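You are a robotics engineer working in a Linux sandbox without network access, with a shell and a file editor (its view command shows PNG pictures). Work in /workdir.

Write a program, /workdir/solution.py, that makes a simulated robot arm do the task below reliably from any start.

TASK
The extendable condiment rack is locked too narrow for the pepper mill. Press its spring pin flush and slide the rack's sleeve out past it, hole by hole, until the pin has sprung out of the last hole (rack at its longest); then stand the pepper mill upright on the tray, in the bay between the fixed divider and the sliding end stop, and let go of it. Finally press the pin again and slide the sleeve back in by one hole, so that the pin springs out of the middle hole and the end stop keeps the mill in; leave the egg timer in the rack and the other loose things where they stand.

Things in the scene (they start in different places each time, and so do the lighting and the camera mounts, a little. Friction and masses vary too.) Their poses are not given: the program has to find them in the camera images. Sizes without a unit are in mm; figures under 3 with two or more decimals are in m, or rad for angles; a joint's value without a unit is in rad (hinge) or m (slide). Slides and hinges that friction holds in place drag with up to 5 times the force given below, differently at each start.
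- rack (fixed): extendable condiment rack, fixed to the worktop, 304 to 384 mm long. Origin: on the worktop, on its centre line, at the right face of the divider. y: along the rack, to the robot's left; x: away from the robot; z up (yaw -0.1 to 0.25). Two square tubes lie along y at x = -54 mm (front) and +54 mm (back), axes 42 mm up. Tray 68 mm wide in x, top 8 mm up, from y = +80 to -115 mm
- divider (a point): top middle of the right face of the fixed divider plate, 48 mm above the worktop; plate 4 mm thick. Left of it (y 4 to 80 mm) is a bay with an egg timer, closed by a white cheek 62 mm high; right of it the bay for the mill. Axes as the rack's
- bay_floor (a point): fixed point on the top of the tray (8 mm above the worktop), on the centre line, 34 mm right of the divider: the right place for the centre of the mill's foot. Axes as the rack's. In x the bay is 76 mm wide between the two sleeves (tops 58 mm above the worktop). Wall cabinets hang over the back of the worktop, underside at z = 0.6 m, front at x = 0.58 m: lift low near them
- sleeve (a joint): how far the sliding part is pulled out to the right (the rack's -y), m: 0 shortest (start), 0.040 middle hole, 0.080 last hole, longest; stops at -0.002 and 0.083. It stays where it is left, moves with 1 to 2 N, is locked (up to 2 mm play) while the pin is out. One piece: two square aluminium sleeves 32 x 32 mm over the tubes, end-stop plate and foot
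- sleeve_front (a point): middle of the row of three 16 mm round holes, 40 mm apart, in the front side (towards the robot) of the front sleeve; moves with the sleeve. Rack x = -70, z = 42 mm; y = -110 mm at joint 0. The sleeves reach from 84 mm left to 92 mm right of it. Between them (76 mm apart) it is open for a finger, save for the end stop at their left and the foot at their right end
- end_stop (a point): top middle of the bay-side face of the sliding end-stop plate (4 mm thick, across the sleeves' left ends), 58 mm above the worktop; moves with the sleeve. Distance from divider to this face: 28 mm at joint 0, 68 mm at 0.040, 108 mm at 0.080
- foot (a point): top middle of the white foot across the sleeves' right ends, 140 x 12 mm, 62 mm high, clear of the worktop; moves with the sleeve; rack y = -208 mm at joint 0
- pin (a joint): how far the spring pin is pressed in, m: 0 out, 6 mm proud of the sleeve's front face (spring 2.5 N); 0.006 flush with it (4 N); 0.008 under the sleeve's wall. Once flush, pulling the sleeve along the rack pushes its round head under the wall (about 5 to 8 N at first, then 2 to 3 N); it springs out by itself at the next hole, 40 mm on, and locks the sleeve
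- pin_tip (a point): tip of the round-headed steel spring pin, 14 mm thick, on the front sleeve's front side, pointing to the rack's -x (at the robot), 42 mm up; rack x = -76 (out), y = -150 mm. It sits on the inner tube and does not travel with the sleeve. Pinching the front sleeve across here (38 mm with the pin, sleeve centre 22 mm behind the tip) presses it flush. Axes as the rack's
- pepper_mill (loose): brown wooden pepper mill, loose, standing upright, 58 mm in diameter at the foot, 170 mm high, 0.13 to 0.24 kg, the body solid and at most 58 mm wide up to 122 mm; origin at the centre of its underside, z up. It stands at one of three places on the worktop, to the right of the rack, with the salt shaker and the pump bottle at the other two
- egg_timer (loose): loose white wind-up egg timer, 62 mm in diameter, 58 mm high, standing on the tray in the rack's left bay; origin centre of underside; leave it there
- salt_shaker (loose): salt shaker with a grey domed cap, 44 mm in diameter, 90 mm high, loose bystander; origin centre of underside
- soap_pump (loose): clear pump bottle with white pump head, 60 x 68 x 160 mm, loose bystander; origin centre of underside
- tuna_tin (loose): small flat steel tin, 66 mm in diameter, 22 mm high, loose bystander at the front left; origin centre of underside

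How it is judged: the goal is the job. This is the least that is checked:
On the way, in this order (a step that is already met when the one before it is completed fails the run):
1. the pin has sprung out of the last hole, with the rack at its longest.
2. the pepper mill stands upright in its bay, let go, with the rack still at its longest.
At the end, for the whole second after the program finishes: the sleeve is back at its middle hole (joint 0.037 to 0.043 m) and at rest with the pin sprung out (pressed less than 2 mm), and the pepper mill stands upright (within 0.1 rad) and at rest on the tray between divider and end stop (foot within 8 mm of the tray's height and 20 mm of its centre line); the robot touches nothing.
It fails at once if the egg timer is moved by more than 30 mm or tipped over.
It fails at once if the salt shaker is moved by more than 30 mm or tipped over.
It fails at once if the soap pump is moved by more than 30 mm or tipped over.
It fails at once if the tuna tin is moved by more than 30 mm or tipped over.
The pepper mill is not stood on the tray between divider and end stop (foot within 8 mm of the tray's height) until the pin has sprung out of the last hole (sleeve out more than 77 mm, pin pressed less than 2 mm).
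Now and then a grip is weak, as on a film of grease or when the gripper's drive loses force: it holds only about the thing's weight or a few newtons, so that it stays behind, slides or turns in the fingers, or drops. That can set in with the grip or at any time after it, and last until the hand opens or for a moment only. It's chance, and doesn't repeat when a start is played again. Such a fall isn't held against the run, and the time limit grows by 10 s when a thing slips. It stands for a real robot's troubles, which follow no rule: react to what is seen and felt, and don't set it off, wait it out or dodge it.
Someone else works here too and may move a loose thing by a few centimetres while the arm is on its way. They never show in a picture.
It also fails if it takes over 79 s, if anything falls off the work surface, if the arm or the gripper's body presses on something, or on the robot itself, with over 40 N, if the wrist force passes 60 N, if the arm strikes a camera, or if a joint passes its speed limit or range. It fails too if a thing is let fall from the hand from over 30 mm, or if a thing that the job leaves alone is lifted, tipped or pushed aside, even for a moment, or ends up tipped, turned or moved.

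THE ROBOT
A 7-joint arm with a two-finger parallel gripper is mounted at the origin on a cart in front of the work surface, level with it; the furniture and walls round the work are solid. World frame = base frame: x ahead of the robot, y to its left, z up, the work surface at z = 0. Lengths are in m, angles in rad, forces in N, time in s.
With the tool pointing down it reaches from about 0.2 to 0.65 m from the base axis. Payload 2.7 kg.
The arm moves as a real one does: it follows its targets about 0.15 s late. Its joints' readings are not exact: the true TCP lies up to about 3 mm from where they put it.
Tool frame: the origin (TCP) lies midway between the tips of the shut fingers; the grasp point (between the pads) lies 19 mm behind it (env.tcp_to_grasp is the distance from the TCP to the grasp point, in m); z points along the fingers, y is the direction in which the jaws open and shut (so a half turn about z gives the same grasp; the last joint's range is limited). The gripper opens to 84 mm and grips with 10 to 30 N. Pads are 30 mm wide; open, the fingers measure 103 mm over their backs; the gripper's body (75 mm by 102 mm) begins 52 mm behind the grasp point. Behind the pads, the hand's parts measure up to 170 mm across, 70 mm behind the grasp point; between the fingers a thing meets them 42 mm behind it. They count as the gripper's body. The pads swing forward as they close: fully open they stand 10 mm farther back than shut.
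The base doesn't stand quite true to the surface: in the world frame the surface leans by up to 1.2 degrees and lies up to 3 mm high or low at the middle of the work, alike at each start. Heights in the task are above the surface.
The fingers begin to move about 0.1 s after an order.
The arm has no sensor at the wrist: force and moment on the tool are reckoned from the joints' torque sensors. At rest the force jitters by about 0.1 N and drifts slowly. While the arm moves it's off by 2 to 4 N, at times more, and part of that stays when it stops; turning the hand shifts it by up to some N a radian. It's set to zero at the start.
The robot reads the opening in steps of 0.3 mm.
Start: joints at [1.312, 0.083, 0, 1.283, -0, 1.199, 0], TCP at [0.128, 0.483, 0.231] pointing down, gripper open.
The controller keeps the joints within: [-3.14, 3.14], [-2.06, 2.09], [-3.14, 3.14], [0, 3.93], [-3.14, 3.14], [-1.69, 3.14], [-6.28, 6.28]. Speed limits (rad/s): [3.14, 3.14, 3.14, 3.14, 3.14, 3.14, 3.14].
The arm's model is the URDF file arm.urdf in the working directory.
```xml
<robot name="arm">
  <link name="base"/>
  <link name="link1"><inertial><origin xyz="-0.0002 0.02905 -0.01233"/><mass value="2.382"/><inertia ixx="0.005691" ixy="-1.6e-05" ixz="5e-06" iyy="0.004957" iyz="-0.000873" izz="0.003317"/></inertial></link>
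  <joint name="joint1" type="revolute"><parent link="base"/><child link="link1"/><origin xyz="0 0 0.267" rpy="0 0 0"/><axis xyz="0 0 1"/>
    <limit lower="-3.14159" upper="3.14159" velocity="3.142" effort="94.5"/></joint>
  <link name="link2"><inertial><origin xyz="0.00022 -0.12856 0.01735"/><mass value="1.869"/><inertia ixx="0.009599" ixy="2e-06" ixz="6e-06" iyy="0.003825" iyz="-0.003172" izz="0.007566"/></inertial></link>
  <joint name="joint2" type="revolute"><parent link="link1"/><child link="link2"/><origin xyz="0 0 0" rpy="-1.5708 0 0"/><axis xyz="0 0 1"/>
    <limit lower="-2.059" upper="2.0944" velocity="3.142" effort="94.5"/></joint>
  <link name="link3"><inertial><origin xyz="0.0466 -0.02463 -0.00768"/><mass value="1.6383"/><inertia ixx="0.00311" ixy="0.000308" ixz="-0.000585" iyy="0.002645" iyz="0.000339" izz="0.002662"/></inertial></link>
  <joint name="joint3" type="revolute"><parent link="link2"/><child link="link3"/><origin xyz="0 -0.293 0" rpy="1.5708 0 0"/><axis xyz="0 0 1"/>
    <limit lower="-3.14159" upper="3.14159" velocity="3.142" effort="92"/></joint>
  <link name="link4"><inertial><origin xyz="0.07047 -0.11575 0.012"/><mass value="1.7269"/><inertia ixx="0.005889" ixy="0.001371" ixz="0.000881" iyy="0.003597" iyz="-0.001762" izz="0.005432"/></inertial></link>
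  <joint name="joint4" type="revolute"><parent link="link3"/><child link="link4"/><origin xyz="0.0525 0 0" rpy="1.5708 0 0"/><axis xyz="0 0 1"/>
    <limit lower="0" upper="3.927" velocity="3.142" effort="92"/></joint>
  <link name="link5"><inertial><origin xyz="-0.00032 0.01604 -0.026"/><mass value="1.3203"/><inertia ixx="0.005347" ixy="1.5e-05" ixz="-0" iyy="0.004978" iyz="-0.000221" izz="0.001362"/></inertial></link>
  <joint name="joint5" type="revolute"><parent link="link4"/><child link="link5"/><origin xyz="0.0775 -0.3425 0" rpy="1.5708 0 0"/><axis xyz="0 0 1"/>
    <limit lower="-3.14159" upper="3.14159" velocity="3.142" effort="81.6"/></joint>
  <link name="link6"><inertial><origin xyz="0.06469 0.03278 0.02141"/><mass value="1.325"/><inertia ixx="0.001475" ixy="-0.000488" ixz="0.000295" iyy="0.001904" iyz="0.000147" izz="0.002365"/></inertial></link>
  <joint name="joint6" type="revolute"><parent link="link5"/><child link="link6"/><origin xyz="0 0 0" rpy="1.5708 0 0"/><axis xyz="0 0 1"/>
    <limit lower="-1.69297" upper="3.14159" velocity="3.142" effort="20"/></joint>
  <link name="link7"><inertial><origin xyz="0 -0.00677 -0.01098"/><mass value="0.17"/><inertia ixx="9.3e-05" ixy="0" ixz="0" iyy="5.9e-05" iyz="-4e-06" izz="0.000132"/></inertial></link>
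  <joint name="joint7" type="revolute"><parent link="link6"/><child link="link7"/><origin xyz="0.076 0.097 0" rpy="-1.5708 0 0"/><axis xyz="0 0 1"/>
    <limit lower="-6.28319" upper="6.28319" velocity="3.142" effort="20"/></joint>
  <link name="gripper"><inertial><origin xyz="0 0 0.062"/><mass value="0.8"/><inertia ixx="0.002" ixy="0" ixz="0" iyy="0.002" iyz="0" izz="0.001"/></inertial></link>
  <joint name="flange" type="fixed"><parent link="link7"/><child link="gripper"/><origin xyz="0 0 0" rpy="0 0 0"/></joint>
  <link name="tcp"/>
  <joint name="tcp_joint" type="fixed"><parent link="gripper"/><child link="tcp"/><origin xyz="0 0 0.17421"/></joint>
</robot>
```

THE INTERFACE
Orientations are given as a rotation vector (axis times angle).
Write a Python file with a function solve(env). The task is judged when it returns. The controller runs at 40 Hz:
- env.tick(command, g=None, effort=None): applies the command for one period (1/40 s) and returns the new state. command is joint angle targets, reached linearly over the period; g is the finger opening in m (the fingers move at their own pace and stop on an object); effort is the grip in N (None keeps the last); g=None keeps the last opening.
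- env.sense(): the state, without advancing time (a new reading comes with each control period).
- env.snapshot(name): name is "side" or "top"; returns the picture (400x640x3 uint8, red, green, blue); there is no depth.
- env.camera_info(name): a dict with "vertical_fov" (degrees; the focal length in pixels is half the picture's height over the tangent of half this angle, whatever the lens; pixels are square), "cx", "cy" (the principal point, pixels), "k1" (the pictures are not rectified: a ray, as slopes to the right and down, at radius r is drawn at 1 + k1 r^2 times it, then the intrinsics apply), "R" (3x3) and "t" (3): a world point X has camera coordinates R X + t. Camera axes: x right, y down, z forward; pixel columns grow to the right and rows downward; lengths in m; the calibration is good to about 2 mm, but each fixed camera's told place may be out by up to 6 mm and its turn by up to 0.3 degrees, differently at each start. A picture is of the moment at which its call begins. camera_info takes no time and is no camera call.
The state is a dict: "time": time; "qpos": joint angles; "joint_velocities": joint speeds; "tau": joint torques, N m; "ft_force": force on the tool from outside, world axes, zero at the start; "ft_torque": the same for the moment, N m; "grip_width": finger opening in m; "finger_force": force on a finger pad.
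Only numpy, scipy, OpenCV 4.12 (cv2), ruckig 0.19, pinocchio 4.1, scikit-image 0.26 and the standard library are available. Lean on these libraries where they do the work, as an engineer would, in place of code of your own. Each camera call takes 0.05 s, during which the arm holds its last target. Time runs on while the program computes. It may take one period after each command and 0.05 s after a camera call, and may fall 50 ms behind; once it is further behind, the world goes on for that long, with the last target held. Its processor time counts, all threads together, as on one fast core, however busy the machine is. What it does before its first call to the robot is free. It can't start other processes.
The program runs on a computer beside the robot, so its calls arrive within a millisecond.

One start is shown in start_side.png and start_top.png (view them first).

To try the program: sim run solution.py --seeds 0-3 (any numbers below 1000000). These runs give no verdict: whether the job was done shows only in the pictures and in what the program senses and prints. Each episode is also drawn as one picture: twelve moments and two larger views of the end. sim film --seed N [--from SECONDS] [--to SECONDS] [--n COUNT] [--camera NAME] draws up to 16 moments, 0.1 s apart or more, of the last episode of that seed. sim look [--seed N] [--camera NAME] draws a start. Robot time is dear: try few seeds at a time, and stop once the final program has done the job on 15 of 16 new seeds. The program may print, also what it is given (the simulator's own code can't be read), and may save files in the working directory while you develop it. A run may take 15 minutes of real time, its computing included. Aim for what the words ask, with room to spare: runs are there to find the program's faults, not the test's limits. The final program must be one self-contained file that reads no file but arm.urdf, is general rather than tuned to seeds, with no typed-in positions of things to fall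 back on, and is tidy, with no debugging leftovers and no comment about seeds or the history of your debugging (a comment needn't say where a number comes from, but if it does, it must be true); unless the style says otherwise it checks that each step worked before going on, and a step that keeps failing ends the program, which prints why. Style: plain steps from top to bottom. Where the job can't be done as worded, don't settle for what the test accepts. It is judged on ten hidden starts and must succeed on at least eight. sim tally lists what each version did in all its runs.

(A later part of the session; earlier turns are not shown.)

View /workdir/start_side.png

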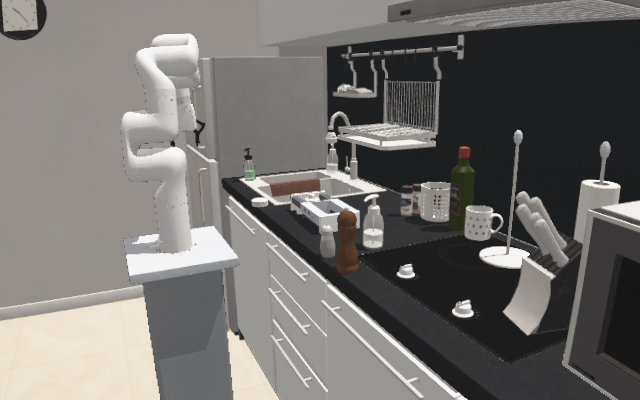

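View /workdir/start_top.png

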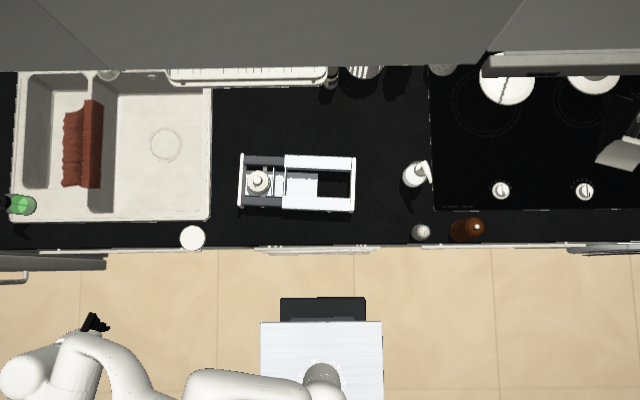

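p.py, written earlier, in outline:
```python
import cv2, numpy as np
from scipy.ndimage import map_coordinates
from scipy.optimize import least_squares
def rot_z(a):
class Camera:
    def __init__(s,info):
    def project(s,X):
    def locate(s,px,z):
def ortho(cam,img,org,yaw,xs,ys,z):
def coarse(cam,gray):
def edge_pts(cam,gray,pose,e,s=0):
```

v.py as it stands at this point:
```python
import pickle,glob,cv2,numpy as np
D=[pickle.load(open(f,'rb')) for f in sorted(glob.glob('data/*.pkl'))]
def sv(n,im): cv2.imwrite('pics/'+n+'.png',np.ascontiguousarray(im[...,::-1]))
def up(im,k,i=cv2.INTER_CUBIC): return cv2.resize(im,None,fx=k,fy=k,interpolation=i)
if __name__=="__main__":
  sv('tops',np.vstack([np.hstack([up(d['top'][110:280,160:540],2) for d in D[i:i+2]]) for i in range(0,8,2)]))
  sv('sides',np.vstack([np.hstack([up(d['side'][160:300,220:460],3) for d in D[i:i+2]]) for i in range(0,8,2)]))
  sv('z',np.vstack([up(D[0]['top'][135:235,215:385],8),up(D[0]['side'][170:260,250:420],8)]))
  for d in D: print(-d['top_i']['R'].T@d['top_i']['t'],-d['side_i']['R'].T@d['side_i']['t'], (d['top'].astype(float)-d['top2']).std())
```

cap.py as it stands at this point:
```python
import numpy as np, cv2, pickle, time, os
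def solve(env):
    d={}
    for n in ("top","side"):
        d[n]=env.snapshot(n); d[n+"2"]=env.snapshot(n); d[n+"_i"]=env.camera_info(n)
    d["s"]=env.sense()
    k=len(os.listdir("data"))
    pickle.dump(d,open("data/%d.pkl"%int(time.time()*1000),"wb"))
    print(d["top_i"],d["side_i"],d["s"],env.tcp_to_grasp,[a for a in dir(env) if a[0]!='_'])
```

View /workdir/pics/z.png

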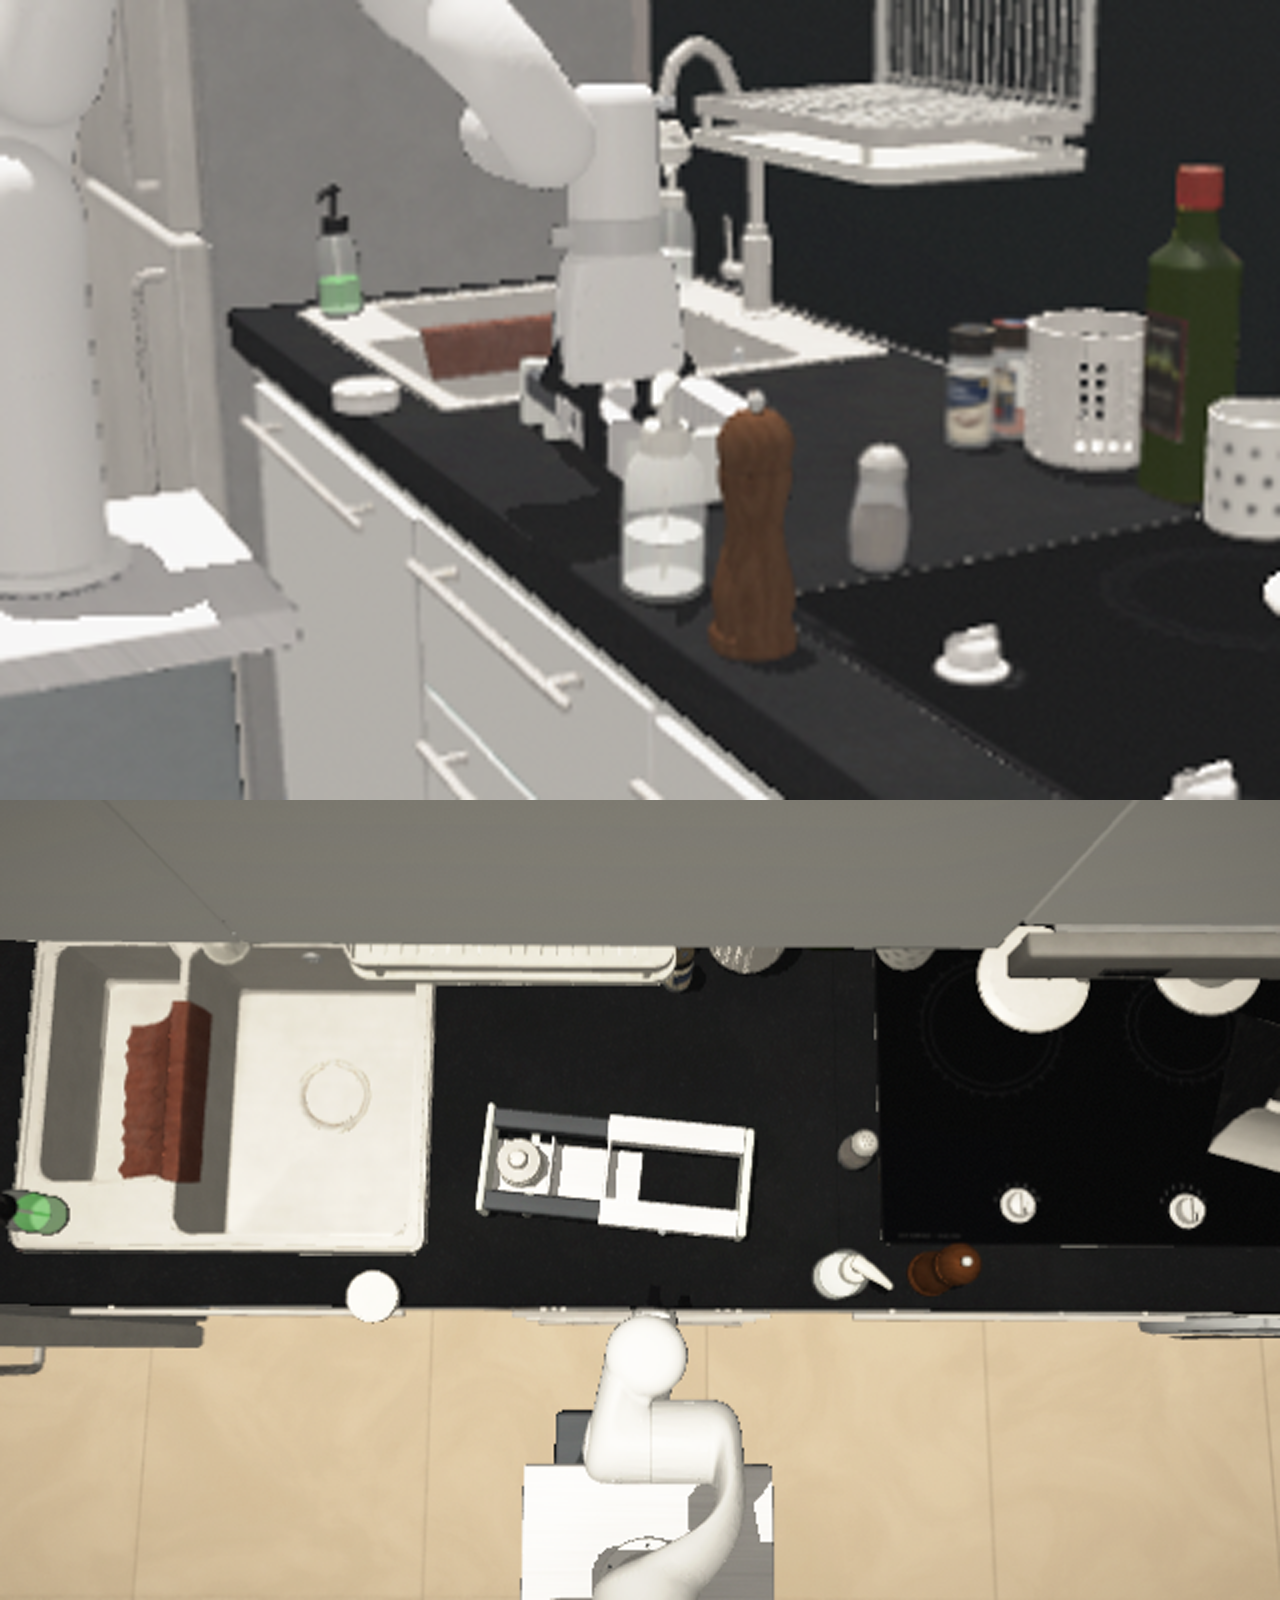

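```bash
cd /workdir; python - <<'E'
s=open('e1.py').read()
a=s.index("    try:\n")
s=s[:a]+'''    out=[]
    wait(.1,0,30)
    for x,y in [(.39,.2),(.38,-.10),(.58,-.15),(.645,.08),(.46,-.14)]:
        if not out: move(np.r_[x,y,.1,np.pi/2,0],1.8)
        else: move(np.r_[x,y,.1,np.pi/2,0],1.3)
        move(np.r_[x,y,.012,np.pi/2,0],.9); wait(.2); f0=S['s']['ft_force'].copy()
        while S['s']['ft_force'][2]-f0[2]<5 and P[2]>-.015: step(P-[0,0,.0002,0,0])
        wait(.3); print((fk(S['s']['qpos'])[0]*1e3).round(2),round(P[2]*1e3,2),(S['s']['ft_force']-f0).round(1)); out.append(fk(S['s']['qpos'])[0])
        move(np.r_[x,y,.1,np.pi/2,0],.7)
    o=np.array(out); A=np.c_[o[:,0]-.5,o[:,1],np.ones(5)]; c=np.linalg.lstsq(A,o[:,2])[0]; print(c,(A@c-o[:,2])*1e3)
'''
open('e2.py','w').write(s)
E
sim run e2.py --seeds 4-5
python - <<'E'
from p import *
from v import *
for d in D:
    cam=Camera(d['side_i']); im=d['side'].astype(float); ch=im[...,0]-im[...,1]
    m=(ch>7)&(ch>.085*(im[...,0]+im[...,1])); k,l,st,c=cv2.connectedComponentsWithStats(m.astype(np.uint8))
    i=max([i for i in range(1,k) if 320<c[i,0]<390 and 200<c[i,1]<260],key=lambda i:st[i,4]); x,y,w,h,a=st[i]
    tc=Camera(d['top_i']); t=d['top'].astype(int); mm=(t[...,0]>1.3*t[...,1])&(t[...,0]-t[...,2]>14); mm[:,:380]=0; mm[:130]=0;mm[260:]=0
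    X=tc.locate(np.argwhere(mm).mean(0)[::-1],.07)
    sc=np.linalg.norm(cam.project(X+cam.R[0]*.001)-cam.project(X))
    print(st[i],round(sc,3),np.round((l==i)[y:y+h][::-3].sum(1)/sc/2).astype(int))
E
```

```text
seed 4: ran (28.41 s, 0.06 s of it while the program computed)
  peaks (forces smoothed over 0.04 s; joint_speed as a share of its limit): {'wrist_N': 19.57, 'joint_speed': 0.39}
  printed:
    [390.21 200.04   1.62] 0.4 [-6.4 -3.6 14.6]
    [ 380.23 -100.02   -3.89] -5.0 [-9.2  0.7 18.5]
    [ 580.2  -150.03   -3.45] -5.0 [-5.8  0.2  9. ]
    [646.75  80.07   2.42] -0.4 [-0.6  0.6  6.6]
    [ 460.18 -140.02   -4.06] -5.2 [-4.4  2.6 10.9]
    [ 0.01035324  0.0196529  -0.00095175] [ 0.22251133 -0.27036024  0.38078943 -0.27735847 -0.05558206]
seed 5: ran (28.35 s)
  peaks (forces smoothed over 0.04 s; joint_speed as a share of its limit): {'wrist_N': 19.58, 'joint_speed': 0.39}
  printed:
    [390.19 200.04   1.61] 0.4 [-7.5 -4.8 15.5]
    [ 380.22 -100.03   -3.89] -5.0 [-6.6  2.3 18.1]
    [ 580.17 -150.02   -3.41] -4.6 [-5.9  2.1  7.5]
    [646.52  80.1    1.78] -0.8 [-1.  -0.4  7.1]
    [ 460.18 -140.03   -4.07] -5.2 [-6.2  3.1 11.1]
    [ 0.0085768   0.01879274 -0.00110932] [ 0.10011551 -0.12616146  0.167127   -0.12414813 -0.01693292]
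seed 4 drawn, picture: /workdir/pics/film_11_4.png
seed 5 drawn, picture: /workdir/pics/film_11_5.png
2 run
[ 337  202   22   64 1126] 0.387 [ 4 27 28 28 26 27 27 25 25 22 19 19 19 19 21 23 23 23 25 23 21  8]
[319 192  20  59 866] 0.361 [11 19 21 22 22 22 22 22 22 18 18 18 19 22 22 22 24 24 21 11]
[318 190  19  60 938] 0.363 [ 7 23 25 23 23 25 23 25 22 21 19 18 21 21 23 23 23 23 22 17]
[360 193  20  56 899] 0.344 [16 28 29 25 28 28 26 23 22 19 19 19 22 25 25 25 25 23 16]
[358 189  21  55 873] 0.343 [18 28 29 26 26 26 25 22 20 19 19 19 22 23 25 25 26 22 13]
[311 192  21  60 980] 0.361 [12 28 29 26 26 28 26 25 22 19 18 18 19 22 24 22 24 25 22 15]
[356 194  20  56 870] 0.344 [15 28 29 25 26 26 25 23 20 19 17 19 20 22 23 23 25 22 16]
[318 193  20  58 892] 0.355 [13 27 28 24 25 27 25 24 21 18 17 17 18 21 23 20 24 24 18  6]
```

```bash
cd /workdir; cat > solution.py <<'E'
"""Extend the condiment rack, stand the pepper mill in its bay and close the rack by one hole.

Positions are in the worktop frame: the base frame, tilted so that the worktop is z = 0.
A hand pose is (x, y, z, yaw, lean) of the TCP. At lean 0 the hand points down and its jaws
open along the heading yaw - 90 degrees; lean turns the hand about the jaws' direction.
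"""
import cv2
import numpy as np
import pinocchio as pin
from ruckig import InputParameter, Ruckig, Synchronization, Trajectory
from scipy.ndimage import binary_fill_holes, distance_transform_edt, map_coordinates
from scipy.optimize import least_squares

MM = 1e-3
DT = 1 / 40
UP = np.array([0.0, 0.0, 1.0])

# The worktop frame in the base frame, measured by touching the worktop at five points.
WORKTOP = pin.SE3(pin.exp3(np.array([0.0185, -0.007, 0.0])), np.array([0.0, 0.0, -0.0048]))

# The rack, in mm in its own frame, with the sleeve at its shortest.
HOLE_PITCH = 40
MIDDLE_HOLE, LAST_HOLE = 40, 80
SLEEVE_X, SLEEVE_WIDTH, PIN_Y = -54, 32, -150
FOOT_Y, FOOT_THICKNESS, RACK_HEIGHT = -208, 12, 62
BAY_Y, TRAY_Z = -34, 8
# Edges that show bright against dark from above: one end, other end, outward normal.
RACK_EDGES = [((70, -35, 58), (70, -195, 58), (1, 0, 0)),
              ((-70, -35, 58), (-70, -135, 58), (-1, 0, 0)),
              ((-60, -214, 62), (60, -214, 62), (0, -1, 0)),
              ((-60, 90, 62), (60, 90, 62), (0, 1, 0))]

# The wooden part of the mill: height and radius in mm.
MILL_PROFILE = np.array([(0, 28), (10, 29), (16, 26), (35, 27), (55, 24.5), (75, 19), (90, 18.5),
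                         (105, 21), (120, 24), (126, 23), (138, 25), (148, 22.5), (156, 15),
                         (161, 4)])
MILL_HEIGHT, MILL_GRIP_HEIGHT = 0.170, 0.136
MILL_HEAD_WIDTH = (0.043, 0.056)
TALLEST_BYSTANDER = 0.160

JAWS_OPEN = 0.084
LOOK_POINT = np.array([0.28, 0.0, 0.21])    # the arm hides neither rack nor mill from here


class Failure(Exception):
    """A step could not be done; the text says why."""


def rot_z(angle):
    return pin.exp3(angle * UP)


def hand_pose(point, yaw, lean=0.0):
    return np.array([*point, yaw, lean])


# ---------------------------------------------------------------- the arm

class Arm:
    """Straight-line motion of the hand, and what it feels."""
    JOINTS = [0, 1, 3, 4, 5, 6]     # joint 3 stays at zero, which keeps the elbow up

    def __init__(self, env):
        self.env = env
        self.model = pin.buildModelFromUrdf("arm.urdf")
        self.data = self.model.createData()
        self.tcp = self.model.getFrameId("tcp")
        self.state = env.sense()
        self.q = np.array(self.state["qpos"])
        start = WORKTOP.actInv(self.forward(self.q))
        self.pose = hand_pose(start.translation, np.arctan2(*start.rotation[1::-1, 0]))

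    def forward(self, q):
        pin.framesForwardKinematics(self.model, self.data, q)
        return self.data.oMf[self.tcp].copy()

    @property
    def position(self):
        """Where the TCP is, which differs from its target when something pushes on it."""
        return WORKTOP.actInv(self.forward(np.array(self.state["qpos"]))).translation

    @property
    def force(self):
        return WORKTOP.rotation.T @ self.state["ft_force"]

    @property
    def width(self):
        return self.state["grip_width"]

    def step(self, pose, jaws=None, effort=None):
        """Command a hand pose for one control period."""
        turn = rot_z(pose[3]) @ np.diag([1.0, -1.0, -1.0]) @ pin.exp3(np.array([0, pose[4], 0]))
        goal = WORKTOP * pin.SE3(turn, np.array(pose[:3]))
        q = self.q.copy()
        for _ in range(3):
            now = self.forward(q)
            error = np.r_[goal.translation - now.translation,
                          pin.log3(goal.rotation @ now.rotation.T)]
            jacobian = pin.computeFrameJacobian(self.model, self.data, q, self.tcp,
                                                pin.LOCAL_WORLD_ALIGNED)
            q[self.JOINTS] += np.linalg.solve(jacobian[:, self.JOINTS], error)
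        if np.abs(q - self.q).max() > 2.8 * DT:
            raise Failure(f"the hand cannot reach {np.round(pose[:3], 3)}")
        self.q, self.pose = q, np.array(pose)
        self.state = self.env.tick(q, jaws, effort)

    def wait(self, seconds, jaws=None, effort=None):
        for _ in range(round(seconds / DT)):
            self.step(self.pose, jaws, effort)

    def move(self, goal, speed=0.4, accel=1.0, until=None):
        """Go straight to a pose. Returns False if until() became true on the way."""
        plan = InputParameter(5)
        plan.current_position, plan.target_position = list(self.pose), list(goal)
        plan.max_velocity = [speed] * 3 + [1.6, 1.0]
        plan.max_acceleration = [accel] * 3 + [5.0, 3.0]
        plan.max_jerk = [8 * accel] * 3 + [30.0, 20.0]
        plan.synchronization = Synchronization.Phase
        path = Trajectory(5)
        Ruckig(5).calculate(plan, path)
        for t in np.arange(DT, path.duration + 4 * DT, DT):
            self.step(path.at_time(min(t, path.duration))[0])
            if until is not None and until():
                return False
        return True

    def shift(self, offset, **options):
        return self.move(self.pose + np.r_[offset, 0, 0], **options)

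    def rise_to(self, height):
        if height > self.pose[2]:
            self.shift((height - self.pose[2]) * UP)

    def feels(self, direction, newtons):
        """A test for move(): has the force along a direction risen by this much since now?"""
        before = self.force
        return lambda: (self.force - before) @ direction > newtons

    def relax(self, direction):
        """Bring the target to where the hand is, along one direction. Returns the distance."""
        give = (self.position - self.pose[:3]) @ direction
        self.step(self.pose + np.r_[give * direction, 0, 0])
        return abs(give)

    def open(self, width):
        self.wait(0.15 + abs(width - self.width) / 0.14, width)

    def close(self, expected_width, effort):
        """Close on something: quickly until near its width, then gently until the grip holds."""
        order = min(self.width, expected_width + 0.016)
        self.wait((self.width - order) / 0.15, order, effort)
        while order > 0 and self.state["finger_force"] < 0.5 * effort:
            order = max(order - 0.06 * DT, 0.0)
            self.step(self.pose, order, effort)
        self.wait(0.2, 0.0, effort)

    def pinch(self, direction, thickness):
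        """Grip a part of the rack and let it centre the hand. True if the width is right."""
        self.close(thickness, 12)
        for effort in (12, 30, 30, 30, 30, 30):
            give = self.relax(direction)
            self.wait(0.25, 0.0, effort)
            if give < 0.4 * MM and effort == 30:
                break
        return abs(self.width - thickness) < 2 * MM


# ---------------------------------------------------------------- the cameras

class Camera:
    """A fixed camera, posed in the worktop frame."""

    def __init__(self, env, name):
        info = env.camera_info(name)
        self.env, self.name = env, name
        self.rotation = np.array(info["R"]) @ WORKTOP.rotation
        self.place = WORKTOP.actInv(-np.array(info["R"]).T @ np.array(info["t"]))
        self.focal = 200 / np.tan(np.radians(info["vertical_fov"]) / 2)
        self.centre = np.array([info["cx"], info["cy"]])
        self.k1 = info["k1"]

    def picture(self):
        return self.env.snapshot(self.name).astype(np.float32)

    def project(self, points):
        seen = (points - self.place) @ self.rotation.T
        slope = seen[..., :2] / seen[..., 2:]
        return self.centre + self.focal * slope * (1 + self.k1 * (slope ** 2).sum(-1)[..., None])

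    def rays(self, pixels):
        slope = drawn = (pixels - self.centre) / self.focal
        for _ in range(5):
            slope = drawn / (1 + self.k1 * (slope ** 2).sum(-1)[..., None])
        rays = np.concatenate([slope, np.ones_like(slope[..., :1])], -1) @ self.rotation
        return rays / np.linalg.norm(rays, axis=-1, keepdims=True)

    def locate(self, pixels, height):
        rays = self.rays(pixels)
        return self.place + rays * (height - self.place[2]) / rays[..., 2:]

    def sample(self, image, points):
        pixels = self.project(points)
        return map_coordinates(image, [pixels[..., 1], pixels[..., 0]], order=1)


class Rack:
    """The rack's frame."""

    def __init__(self, x, y, yaw):
        self.origin, self.yaw, self.axes = np.array([x, y, 0.0]), yaw, rot_z(yaw)
        self.across, self.along = self.axes[:, 0], self.axes[:, 1]

    def point(self, millimetres):
        return self.origin + MM * np.asarray(millimetres, float) @ self.axes.T

    def local(self, points):
        return (points - self.origin) @ self.axes / MM


def grid(xs, ys, z):
    return np.stack(np.meshgrid(xs, ys, [z], indexing="ij"), -1)[:, :, 0]


def edge_position(profiles, steps):
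    """Where each brightness profile, sampled at these steps, falls from bright to dark."""
    weight = np.clip(-np.diff(profiles), 0, None) ** 2 + 1e-9
    return weight @ (steps[1:] + steps[:-1]) / 2 / weight.sum(-1)


def find_rack(top):
    """Match the closed rack's outline in a plan view, then fit its edges."""
    gray = top.picture().mean(2)
    plan = grid(np.arange(0.28, 0.72, 0.003), np.arange(-0.25, 0.42, 0.003), 0.058)
    view = top.sample(gray, plan)
    cells = grid(np.arange(-44, 45) * 3.0, np.arange(-84, 45) * 3.0, 0)
    matches = []
    for yaw in np.arange(-0.16, 0.32, 0.03):
        x, y, _ = np.moveaxis(cells @ rot_z(yaw), -1, 0)
        gap = (abs(x) < 38) & (y < -115) & (y > -202)
        tubes = (abs(x) > 38) & (y > -26) & (y < 80)
        bright = (abs(x) < 70) & (y > -214) & (y < 90) & ~gap & ~tubes
        scores = cv2.matchTemplate(view, bright.astype(np.float32), cv2.TM_CCOEFF_NORMED)
        _, score, _, (column, row) = cv2.minMaxLoc(scores)
        matches.append((score, *plan[row + 44, column + 84, :2], yaw))
    score, *pose = max(matches)
    if score < 0.55:
        raise Failure("the rack is not to be seen")

    steps = np.arange(-8, 8.1, 0.5)
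    points = np.concatenate([np.linspace(a, b, 40) for a, b, _ in RACK_EDGES])
    normals = np.repeat([normal for _, _, normal in RACK_EDGES], 40, axis=0)
    for _ in range(4):
        rack = Rack(*pose)
        profiles = top.sample(gray, rack.point(points[:, None] + steps[:, None] * normals[:, None]))
        seen = rack.point(points + edge_position(profiles, steps)[:, None] * normals)
        pose = least_squares(lambda p: ((Rack(*p).local(seen) - points) * normals).sum(1),
                             pose, loss="soft_l1", x_scale=[1, 1, 10]).x
    return Rack(*pose)


def sleeve_travel(top, rack):
    """How far the sleeve is out, in mm, from the outer edge of its foot."""
    travels = np.arange(-10, 95, 0.5)
    points = grid(np.arange(-60, 61, 4), FOOT_Y - FOOT_THICKNESS / 2 - travels, RACK_HEIGHT)
    profile = np.median(top.sample(top.picture().mean(2), rack.point(points)), axis=0)
    edge = np.flatnonzero(profile > (profile.min() + profile.max()) / 2)[-1]
    near = slice(max(edge - 10, 0), edge + 12)
    return edge_position(profile[near], travels[near])


class Mill:
    """The mill's pose: the centre of its foot, and its axis."""
    heights, radii = np.meshgrid(np.arange(-120, 280.0), np.arange(150.0), indexing="ij")
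    solid = radii < np.interp(heights, *MILL_PROFILE.T + [[0], [0.5]], left=0, right=0)
    distances = np.where(solid, 0.5 - distance_transform_edt(solid),
                         distance_transform_edt(~solid) - 0.5)

    def __init__(self, foot, axis=UP):
        self.foot, self.axis = np.array(foot, float), axis / np.linalg.norm(axis)
        self.head = self.foot + MILL_GRIP_HEIGHT * self.axis

    def misses(self, camera, rays):
        """By how many mm each ray passes outside the mill (negative: through it)."""
        reach = rays @ (self.foot + 0.08 * self.axis - camera.place)
        reach = reach[:, None] + np.arange(-0.09, 0.091, 0.003)
        points = (camera.place + reach[..., None] * rays[:, None] - self.foot) / MM
        height = points @ self.axis
        radius = np.sqrt(np.maximum((points ** 2).sum(-1) - height ** 2, 0))
        return map_coordinates(self.distances, [height + 120, radius], order=1,
                               mode="nearest").min(1)


def brown_blobs(camera):
    """Outlines, in pixels, of the brown patches in a new picture, the largest first."""
    red, green, blue = np.moveaxis(camera.picture(), -1, 0)
    brown = (red - green > np.maximum(7, 0.09 * (red + green))) & (green > 0.9 * blue)
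    brown = cv2.morphologyEx(brown.astype(np.uint8), cv2.MORPH_CLOSE, np.ones((2, 1), np.uint8),
                             anchor=(0, 0))
    outlines, _ = cv2.findContours(brown, cv2.RETR_EXTERNAL, cv2.CHAIN_APPROX_NONE)
    return sorted(outlines, key=cv2.contourArea, reverse=True)
E
echo
```

```bash
cd /workdir; python - <<'E'
s=open('solution.py').read()
s=s[:s.index('def brown_blobs')]+'''def brown_outlines(picture):
    """Outlines, in pixels, of the brown patches in a picture, the largest first."""
    red, green, blue = np.moveaxis(cv2.blur(picture, (1, 3)), -1, 0)
    brown = (red - green > np.maximum(7, 0.09 * (red + green))) & (green > 0.9 * blue)
    outlines, _ = cv2.findContours(brown.astype(np.uint8), cv2.RETR_EXTERNAL,
                                   cv2.CHAIN_APPROX_NONE)
    return [o[:, 0].astype(float) for o in sorted(outlines, key=cv2.contourArea, reverse=True)]


def within_reach(points):
    return (points[..., 0] > 0.32) & (np.linalg.norm(points[..., :2], axis=-1) < 0.7)


def find_mill(top, rack):
    """Fit the mill's shape to its outline from above."""
    outline = next((o for o in brown_outlines(top.picture())
                    if len(o) > 40 and within_reach(top.locate(o.mean(0), 0.07))), None)
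    if outline is None:
        raise Failure("the pepper mill is not to be seen")
    rays, middle = top.rays(outline), top.locate(outline.mean(0), 0.07)
    x, y, _ = rack.local(middle)
    floor = TRAY_Z * MM if abs(x) < 40 and -115 < y < 0 else 0.0
    fit = least_squares(lambda p: Mill([*p * MM, floor]).misses(top, rays), middle[:2] / MM,
                        loss="soft_l1", diff_step=1e-3, max_nfev=15)
    return Mill([*fit.x * MM, floor]), np.abs(fit.fun).mean()


def side_offset(side, mill):
    """How far the side camera sees the mill from this pose: mm to the right and down."""
    middle = side.project(mill.foot + 0.08 * mill.axis)
    outlines = [o for o in brown_outlines(side.picture())
                if len(o) > 20 and np.all(np.abs(o.mean(0) - middle) < (28, 35))]
    if not outlines:
        return np.full(2, np.inf)
    rays = side.rays(np.concatenate(outlines))
    return least_squares(
        lambda p: Mill(mill.foot + MM * (p - 500) @ side.rotation[:2], mill.axis).misses(side, rays),
        [500, 500], loss="soft_l1", diff_step=1e-3, max_nfev=15).x - 500


def find_bystanders(top, rack):
    """Points (x, y) covered by the small bright things that stand to the right of the rack."""
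    gray = top.picture().min(2).astype(np.uint8)
    small = cv2.morphologyEx(gray, cv2.MORPH_TOPHAT, np.ones((45, 45), np.uint8)) > 45
    things = cv2.morphologyEx(small.astype(np.uint8), cv2.MORPH_OPEN, np.ones((6, 6), np.uint8))
    points = top.locate(np.argwhere(things)[:, ::-1].astype(float), 0.07)
    x, y, _ = rack.local(points).T
    beside_rack = (y < 0) & ((abs(x) > 85) | (y < FOOT_Y - LAST_HOLE - 20))
    return points[within_reach(points) & beside_rack, :2]


# ---------------------------------------------------------------- the rack

def stand_back(arm):
    """Lift the hand clear and take it out of the top camera's view."""
    arm.rise_to(0.09)
    arm.move(hand_pose(LOOK_POINT, arm.pose[3]), speed=0.5, accel=1.5)


def lower_onto_rack(arm, pose):
    """Bring the open fingers down either side of a part of the rack."""
    arm.move(np.r_[pose[:2], 0.09, pose[3:]], speed=0.5, accel=1.5)
    if not arm.move(pose, speed=0.12, until=arm.feels(UP, 12)):
        arm.shift(0.06 * UP)
        raise Failure("the fingers came down on something at the rack")
    arm.wait(0.1)


def push_until_locked(arm, direction, free_force, distance):
    """Push the gripped sleeve slowly until the pin stops it. Returns where the hand is then."""
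    arm.shift(distance * direction, speed=0.012,
              until=lambda: (free_force - arm.force) @ direction > 13)
    arm.wait(0.15)
    return arm.position


def feel_for_foot(arm, rack):
    """Grip the sleeve's foot and centre it in the pin's play. Returns the camera's error."""
    pose = hand_pose(rack.point((0, FOOT_Y, 42)), rack.yaw)
    for _ in range(3):
        arm.step(arm.pose, 0.06)
        lower_onto_rack(arm, pose)
        free_force = arm.force
        held = arm.pinch(rack.along, FOOT_THICKNESS * MM)
        if held:
            ends = [push_until_locked(arm, sign * rack.along, free_force, distance)
                    for sign, distance in ((1, 0.008), (-1, 0.016))]
            held = abs(arm.width - FOOT_THICKNESS * MM) < 2 * MM and (
                np.linalg.norm(ends[0] - ends[1]) < 7 * MM)
            middle = np.mean(ends, axis=0)
            arm.shift((middle - arm.pose[:3]) @ rack.along * rack.along)
        arm.open(0.04)
        arm.rise_to(0.09)
        if held:
            print('foot',rack.local(ends[0]).round(1),rack.local(ends[1]).round(1))#DEV
            return (middle - pose[:3]) @ rack.along * rack.along
    raise Failure("the sleeve's foot could not be gripped")


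def sleeve_pose(rack, y, lean):
    """The hand pose with the pads on the front sleeve at this y, at the pin's height."""
    tips = (SLEEVE_X, y + 15 * np.sin(lean), 42 - 15 * np.cos(lean))
    return hand_pose(rack.point(tips), rack.yaw + np.pi / 2, lean)


def pin_is_out(arm, rack, lean):
    """Half close the jaws at the pin: only a pin that has sprung out reaches the pad."""
    arm.move(sleeve_pose(rack, PIN_Y, lean))
    arm.wait(0.45, (SLEEVE_WIDTH + 7) * MM, 10)
    felt = arm.state["finger_force"]
    print('pin',felt)#DEV
    arm.open(0.06)
    return felt > 0.5


def slide_to_hole(arm, rack, cameras, travel, hole, outward, lean):
    """Pinch the sleeve at the hole before this one, which presses the pin, and slide it on."""
    sign = 1 if outward else -1
    direction, distance = -sign * rack.along, sign * (hole - travel) * MM
    pose = sleeve_pose(rack, PIN_Y + (hole - sign * HOLE_PITCH) - travel, lean)
    arm.step(arm.pose, 0.076)
    lower_onto_rack(arm, pose)
    free_force = arm.force
    if arm.pinch(rack.across, SLEEVE_WIDTH * MM):
        print('sleeve',rack.local(arm.position).round(1),arm.width)#DEV
        correct_positions(rack, cameras, (arm.position - pose[:3]) @ rack.across * rack.across)
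        slid = arm.shift((distance - 0.001) * direction, speed=0.035, accel=0.2,
                         until=lambda: (free_force - arm.force) @ direction > 32)
        if slid:
            arm.wait(0.1)
            push_until_locked(arm, direction, free_force, 0.008)
        print('slid',slid,rack.local(arm.position).round(1),(arm.force-free_force).round(1))#DEV
        arm.relax(direction)
        arm.shift(-0.002 * direction)
    arm.open(0.06)


def correct_positions(rack, cameras, error):
    """Move the rack and the cameras that found it by the error which touching it has shown."""
    rack.origin = rack.origin + error
    for camera in cameras:
        camera.place = camera.place + error


def set_sleeve(arm, rack, top, target, lean):
    """Slide the sleeve hole by hole until the pin has sprung out of the target hole."""
    travel = sleeve_travel(top, rack)
    for _ in range(5):
        outward = target > travel
        if outward:
            hole = min(target, ((travel + 5) // HOLE_PITCH + 1) * HOLE_PITCH)
        else:
            hole = max(target, (travel - 5) // HOLE_PITCH * HOLE_PITCH)
        slide_to_hole(arm, rack, [top], travel, hole, outward, lean)
        locked = pin_is_out(arm, rack, lean)
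        stand_back(arm)
        travel = sleeve_travel(top, rack)
        print(f"{arm.state['time']:.1f} s: sleeve at {travel:.1f} mm, pin {'out' if locked else 'in'}")
        if locked and abs(travel - target) < 5:
            return
    raise Failure(f"the sleeve does not lock at {target} mm")


# ---------------------------------------------------------------- the mill

def clearest_yaw(mill, bystanders, preferred):
    """The hand's yaw nearest to the preferred one that keeps the open fingers clear."""
    def clearance(yaw):
        backs = mill.head[:2] + np.outer([-0.05, 0.05], rot_z(yaw)[:2, 1])
        return np.linalg.norm(bystanders[:, None] - backs, axis=-1).min(initial=0.07)
    return max((preferred + turn for turn in np.radians([0, 30, -30, 60, -60, 90])), key=clearance)


def holds_mill(arm):
    return MILL_HEAD_WIDTH[0] < arm.width < MILL_HEAD_WIDTH[1] and arm.state["finger_force"] > 8


def grip_mill(arm, side, mill, yaw):
    """Take the standing mill by its head. False if it was moved meanwhile or is not held."""
    seen = side_offset(side, mill)
    arm.step(arm.pose, JAWS_OPEN)
    arm.move(hand_pose(mill.foot + (MILL_HEIGHT + 0.025) * UP, yaw), speed=0.5, accel=1.5)
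    now = side_offset(side, mill)
    print('side',seen.round(1),now.round(1),yaw)#DEV
    if np.linalg.norm(now - seen) > 4:
        print("the mill has been moved")
        return False
    if not arm.move(hand_pose(mill.head - arm.env.tcp_to_grasp * UP, yaw), speed=0.15,
                    until=arm.feels(UP, 10)):
        return False
    arm.close(0.05, 30)
    print('grip',arm.width,arm.state['finger_force'],side_offset(side,mill).round(1))#DEV
    return holds_mill(arm)


def carry_route(start, end, bystanders):
    """Places for the mill's foot on the way: over the rack, and over any bystander in between."""
    low, high = (RACK_HEIGHT + 15) * MM, TALLEST_BYSTANDER + 0.02
    length = np.linalg.norm((end - start)[:2])
    heading = (end - start)[:2] / max(length, 1e-6)
    ahead, aside = ((bystanders - start[:2]) @ np.array([heading, (-heading[1], heading[0])]).T).T
    in_the_way = ahead[(ahead > 0) & (ahead < length) & (abs(aside) < 0.06)]
    if in_the_way.size == 0:
        return [np.r_[start[:2], low], np.r_[end[:2], low]]
    past = start[:2] + heading * min(in_the_way.max() + 0.06, length)
    return [np.r_[start[:2], high], np.r_[past, high], np.r_[end[:2], low]]


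def carry_mill(arm, side, rack, mill, bystanders):
    """Carry the gripped mill to its bay and set it down."""
    bay = rack.point((0, BAY_Y, TRAY_Z))
    hang = arm.pose[:3] - mill.foot
    yaw = arm.pose[3]
    for foot in carry_route(mill.foot, bay, bystanders):
        if not arm.move(hand_pose(foot + hang, yaw), speed=0.3, until=lambda: not holds_mill(arm)):
            print('lost',arm.state)#DEV
            return
        print('carry',arm.state['time'],arm.width,side_offset(side,Mill(foot)).round(1))#DEV
        yaw = rack.yaw
    if arm.move(hand_pose(bay + hang + 0.006 * UP, yaw), speed=0.06, until=arm.feels(UP, 6)):
        arm.shift(-0.012 * UP, speed=0.01, until=arm.feels(UP, 4))
    arm.relax(UP)
    print('down',rack.local(arm.position-hang).round(1))#DEV


def put_mill_in_bay(arm, rack, top, side):
    """Look for the mill and move it, until it is seen standing in its place in the bay."""
    for _ in range(6):
        mill, misfit = find_mill(top, rack)
        x, y, _ = rack.local(mill.foot)
        print(f"{arm.state['time']:.1f} s: mill at x {x:.1f}, y {y:.1f} mm in the rack's frame", misfit)
        if abs(x) < 9 and abs(y - BAY_Y) < 4:
            return
        bystanders = find_bystanders(top, rack)
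        if grip_mill(arm, side, mill, clearest_yaw(mill, bystanders, rack.yaw)):
            carry_mill(arm, side, rack, mill, bystanders)
        arm.open(JAWS_OPEN)
        arm.rise_to(LOOK_POINT[2])
        stand_back(arm)
    raise Failure("the pepper mill could not be stood in its bay")


# ---------------------------------------------------------------- the job

def solve(env):
    arm = Arm(env)
    top, side = Camera(env, "top"), Camera(env, "side")
    try:
        rack = find_rack(top)
        travel0 = sleeve_travel(top, rack); print('t0',travel0)#DEV
        correct_positions(rack, [top], feel_for_foot(arm, rack))
        set_sleeve(arm, rack, top, LAST_HOLE, lean=0.0)
        put_mill_in_bay(arm, rack, top, side)
        set_sleeve(arm, rack, top, MIDDLE_HOLE, lean=0.3)
        print(rack.local(find_mill(top, rack)[0].foot))#DEV
        print("done")
    except Failure as failure:
        print(f"stopped: {failure}")
'''
s=s.replace('''def set_sleeve(arm, rack, top, target, lean):
    """Slide the sleeve hole by hole until the pin has sprung out of the target hole."""
    travel = sleeve_travel(top, rack)
''','''def set_sleeve(arm, rack, top, travel, target, lean):
    """Slide the sleeve hole by hole until the pin has sprung out of the target hole."""
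''').replace("top, LAST_HOLE, lean","top, 0, LAST_HOLE, lean").replace("top, MIDDLE_HOLE, lean","top, LAST_HOLE, MIDDLE_HOLE, lean").replace("binary_fill_holes, ","")
open('solution.py','w').write(s)
E
cat > dev.py <<'E'
import pickle,time,numpy as np
exec(open('/workdir/solution.py').read().replace('def solve(','def solve0('))
class W:
    def __init__(s,e): s.e=e; s.L=[]; s.P=[]; s.tcp_to_grasp=e.tcp_to_grasp; s.t=0
    def tick(s,q,g=None,effort=None):
        r=s.e.tick(q,g,effort); s.L.append((r,q.copy(),g)); s.t=r['time']; return r
    def sense(s): return s.e.sense()
    def camera_info(s,n): return s.e.camera_info(n)
    def snapshot(s,n):
        im=s.e.snapshot(n); s.P.append((s.t,n,im)); return im
def solve(env):
    w=W(env)
    try: solve0(w)
    finally:
        n='logs/r%d.pkl'%(int(time.time()*1000)%10**8); print(n)
        pickle.dump((w.L,w.P,{k:env.camera_info(k) for k in('top','side')}),open(n,'wb'))
E
cat > off.py <<'E'
from solution import *
from v import D,sv,up
import time
class E:
    def __init__(s,d): s.d=d
    def camera_info(s,n): return s.d[n+'_i']
    def snapshot(s,n): return s.d[n]
o=[]
for d in D:
    e=E(d); top,side=Camera(e,'top'),Camera(e,'side'); t=time.time(); r=find_rack(top); t1=time.time()
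    m,f=find_mill(top,r); t2=time.time(); so=side_offset(side,m); t3=time.time(); b=find_bystanders(top,r)
    print(r.origin.round(4),round(r.yaw,3),round(sleeve_travel(top,r),1),m.foot.round(4),round(f,2),so.round(1),np.round([t1-t,t2-t1,t3-t2],2),round(clearest_yaw(m,b,r.yaw),2),len(carry_route(m.foot,r.point((0,-34,8)),b)))
    im=d['top'].copy(); px=top.project(np.c_[b,np.full(len(b),.07)]).round().astype(int); im[px[:,1],px[:,0]]=(0,255,0); o.append(im[80:300,200:580])
sv('z',np.vstack([np.hstack(o[i:i+4]) for i in (0,4)]))
E
python off.py
```

View /workdir/pics/z.png

```text
[0.535  0.1263 0.    ] -0.089 -0.8 [ 0.4011 -0.3654  0.    ] 1.38 [-3.   5.1] [0.33 0.09 0.12] -1.14 3
[0.5036 0.1194 0.    ] 0.112 -0.9 [ 0.3986 -0.2687  0.    ] 0.75 [-0.6  5.4] [0.24 0.14 0.07] 0.64 2
[0.5204 0.1736 0.    ] 0.237 -1.3 [ 0.3869 -0.2577  0.    ] 0.82 [11.2  7.4] [0.23 0.05 0.07] 1.28 2
[0.5178 0.1297 0.    ] -0.063 -0.7 [ 0.5424 -0.2531  0.    ] 1.28 [-5.1 -2.5] [0.22 0.05 0.11] -0.06 2
[0.5262 0.1286 0.    ] 0.044 -1.0 [ 0.524  -0.2539  0.    ] 0.89 [ 0.3 -2.1] [0.23 0.05 0.06] 0.04 2
[0.5384 0.1574 0.    ] 0.003 -1.8 [ 0.3701 -0.2428  0.    ] 1.45 [-1.5 -2.3] [0.15 0.04 0.04] -1.04 2
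[0.5407 0.1414 0.    ] -0.072 -1.9 [ 0.5282 -0.2519  0.    ] 1.13 [7.2 4.4] [0.15 0.04 0.05] -0.07 2
[0.5317 0.1645 0.    ] -0.01 -1.2 [ 0.4037 -0.2545  0.    ] 1.55 [-8.   1.1] [0.16 0.04 0.05] 0.51 2
```

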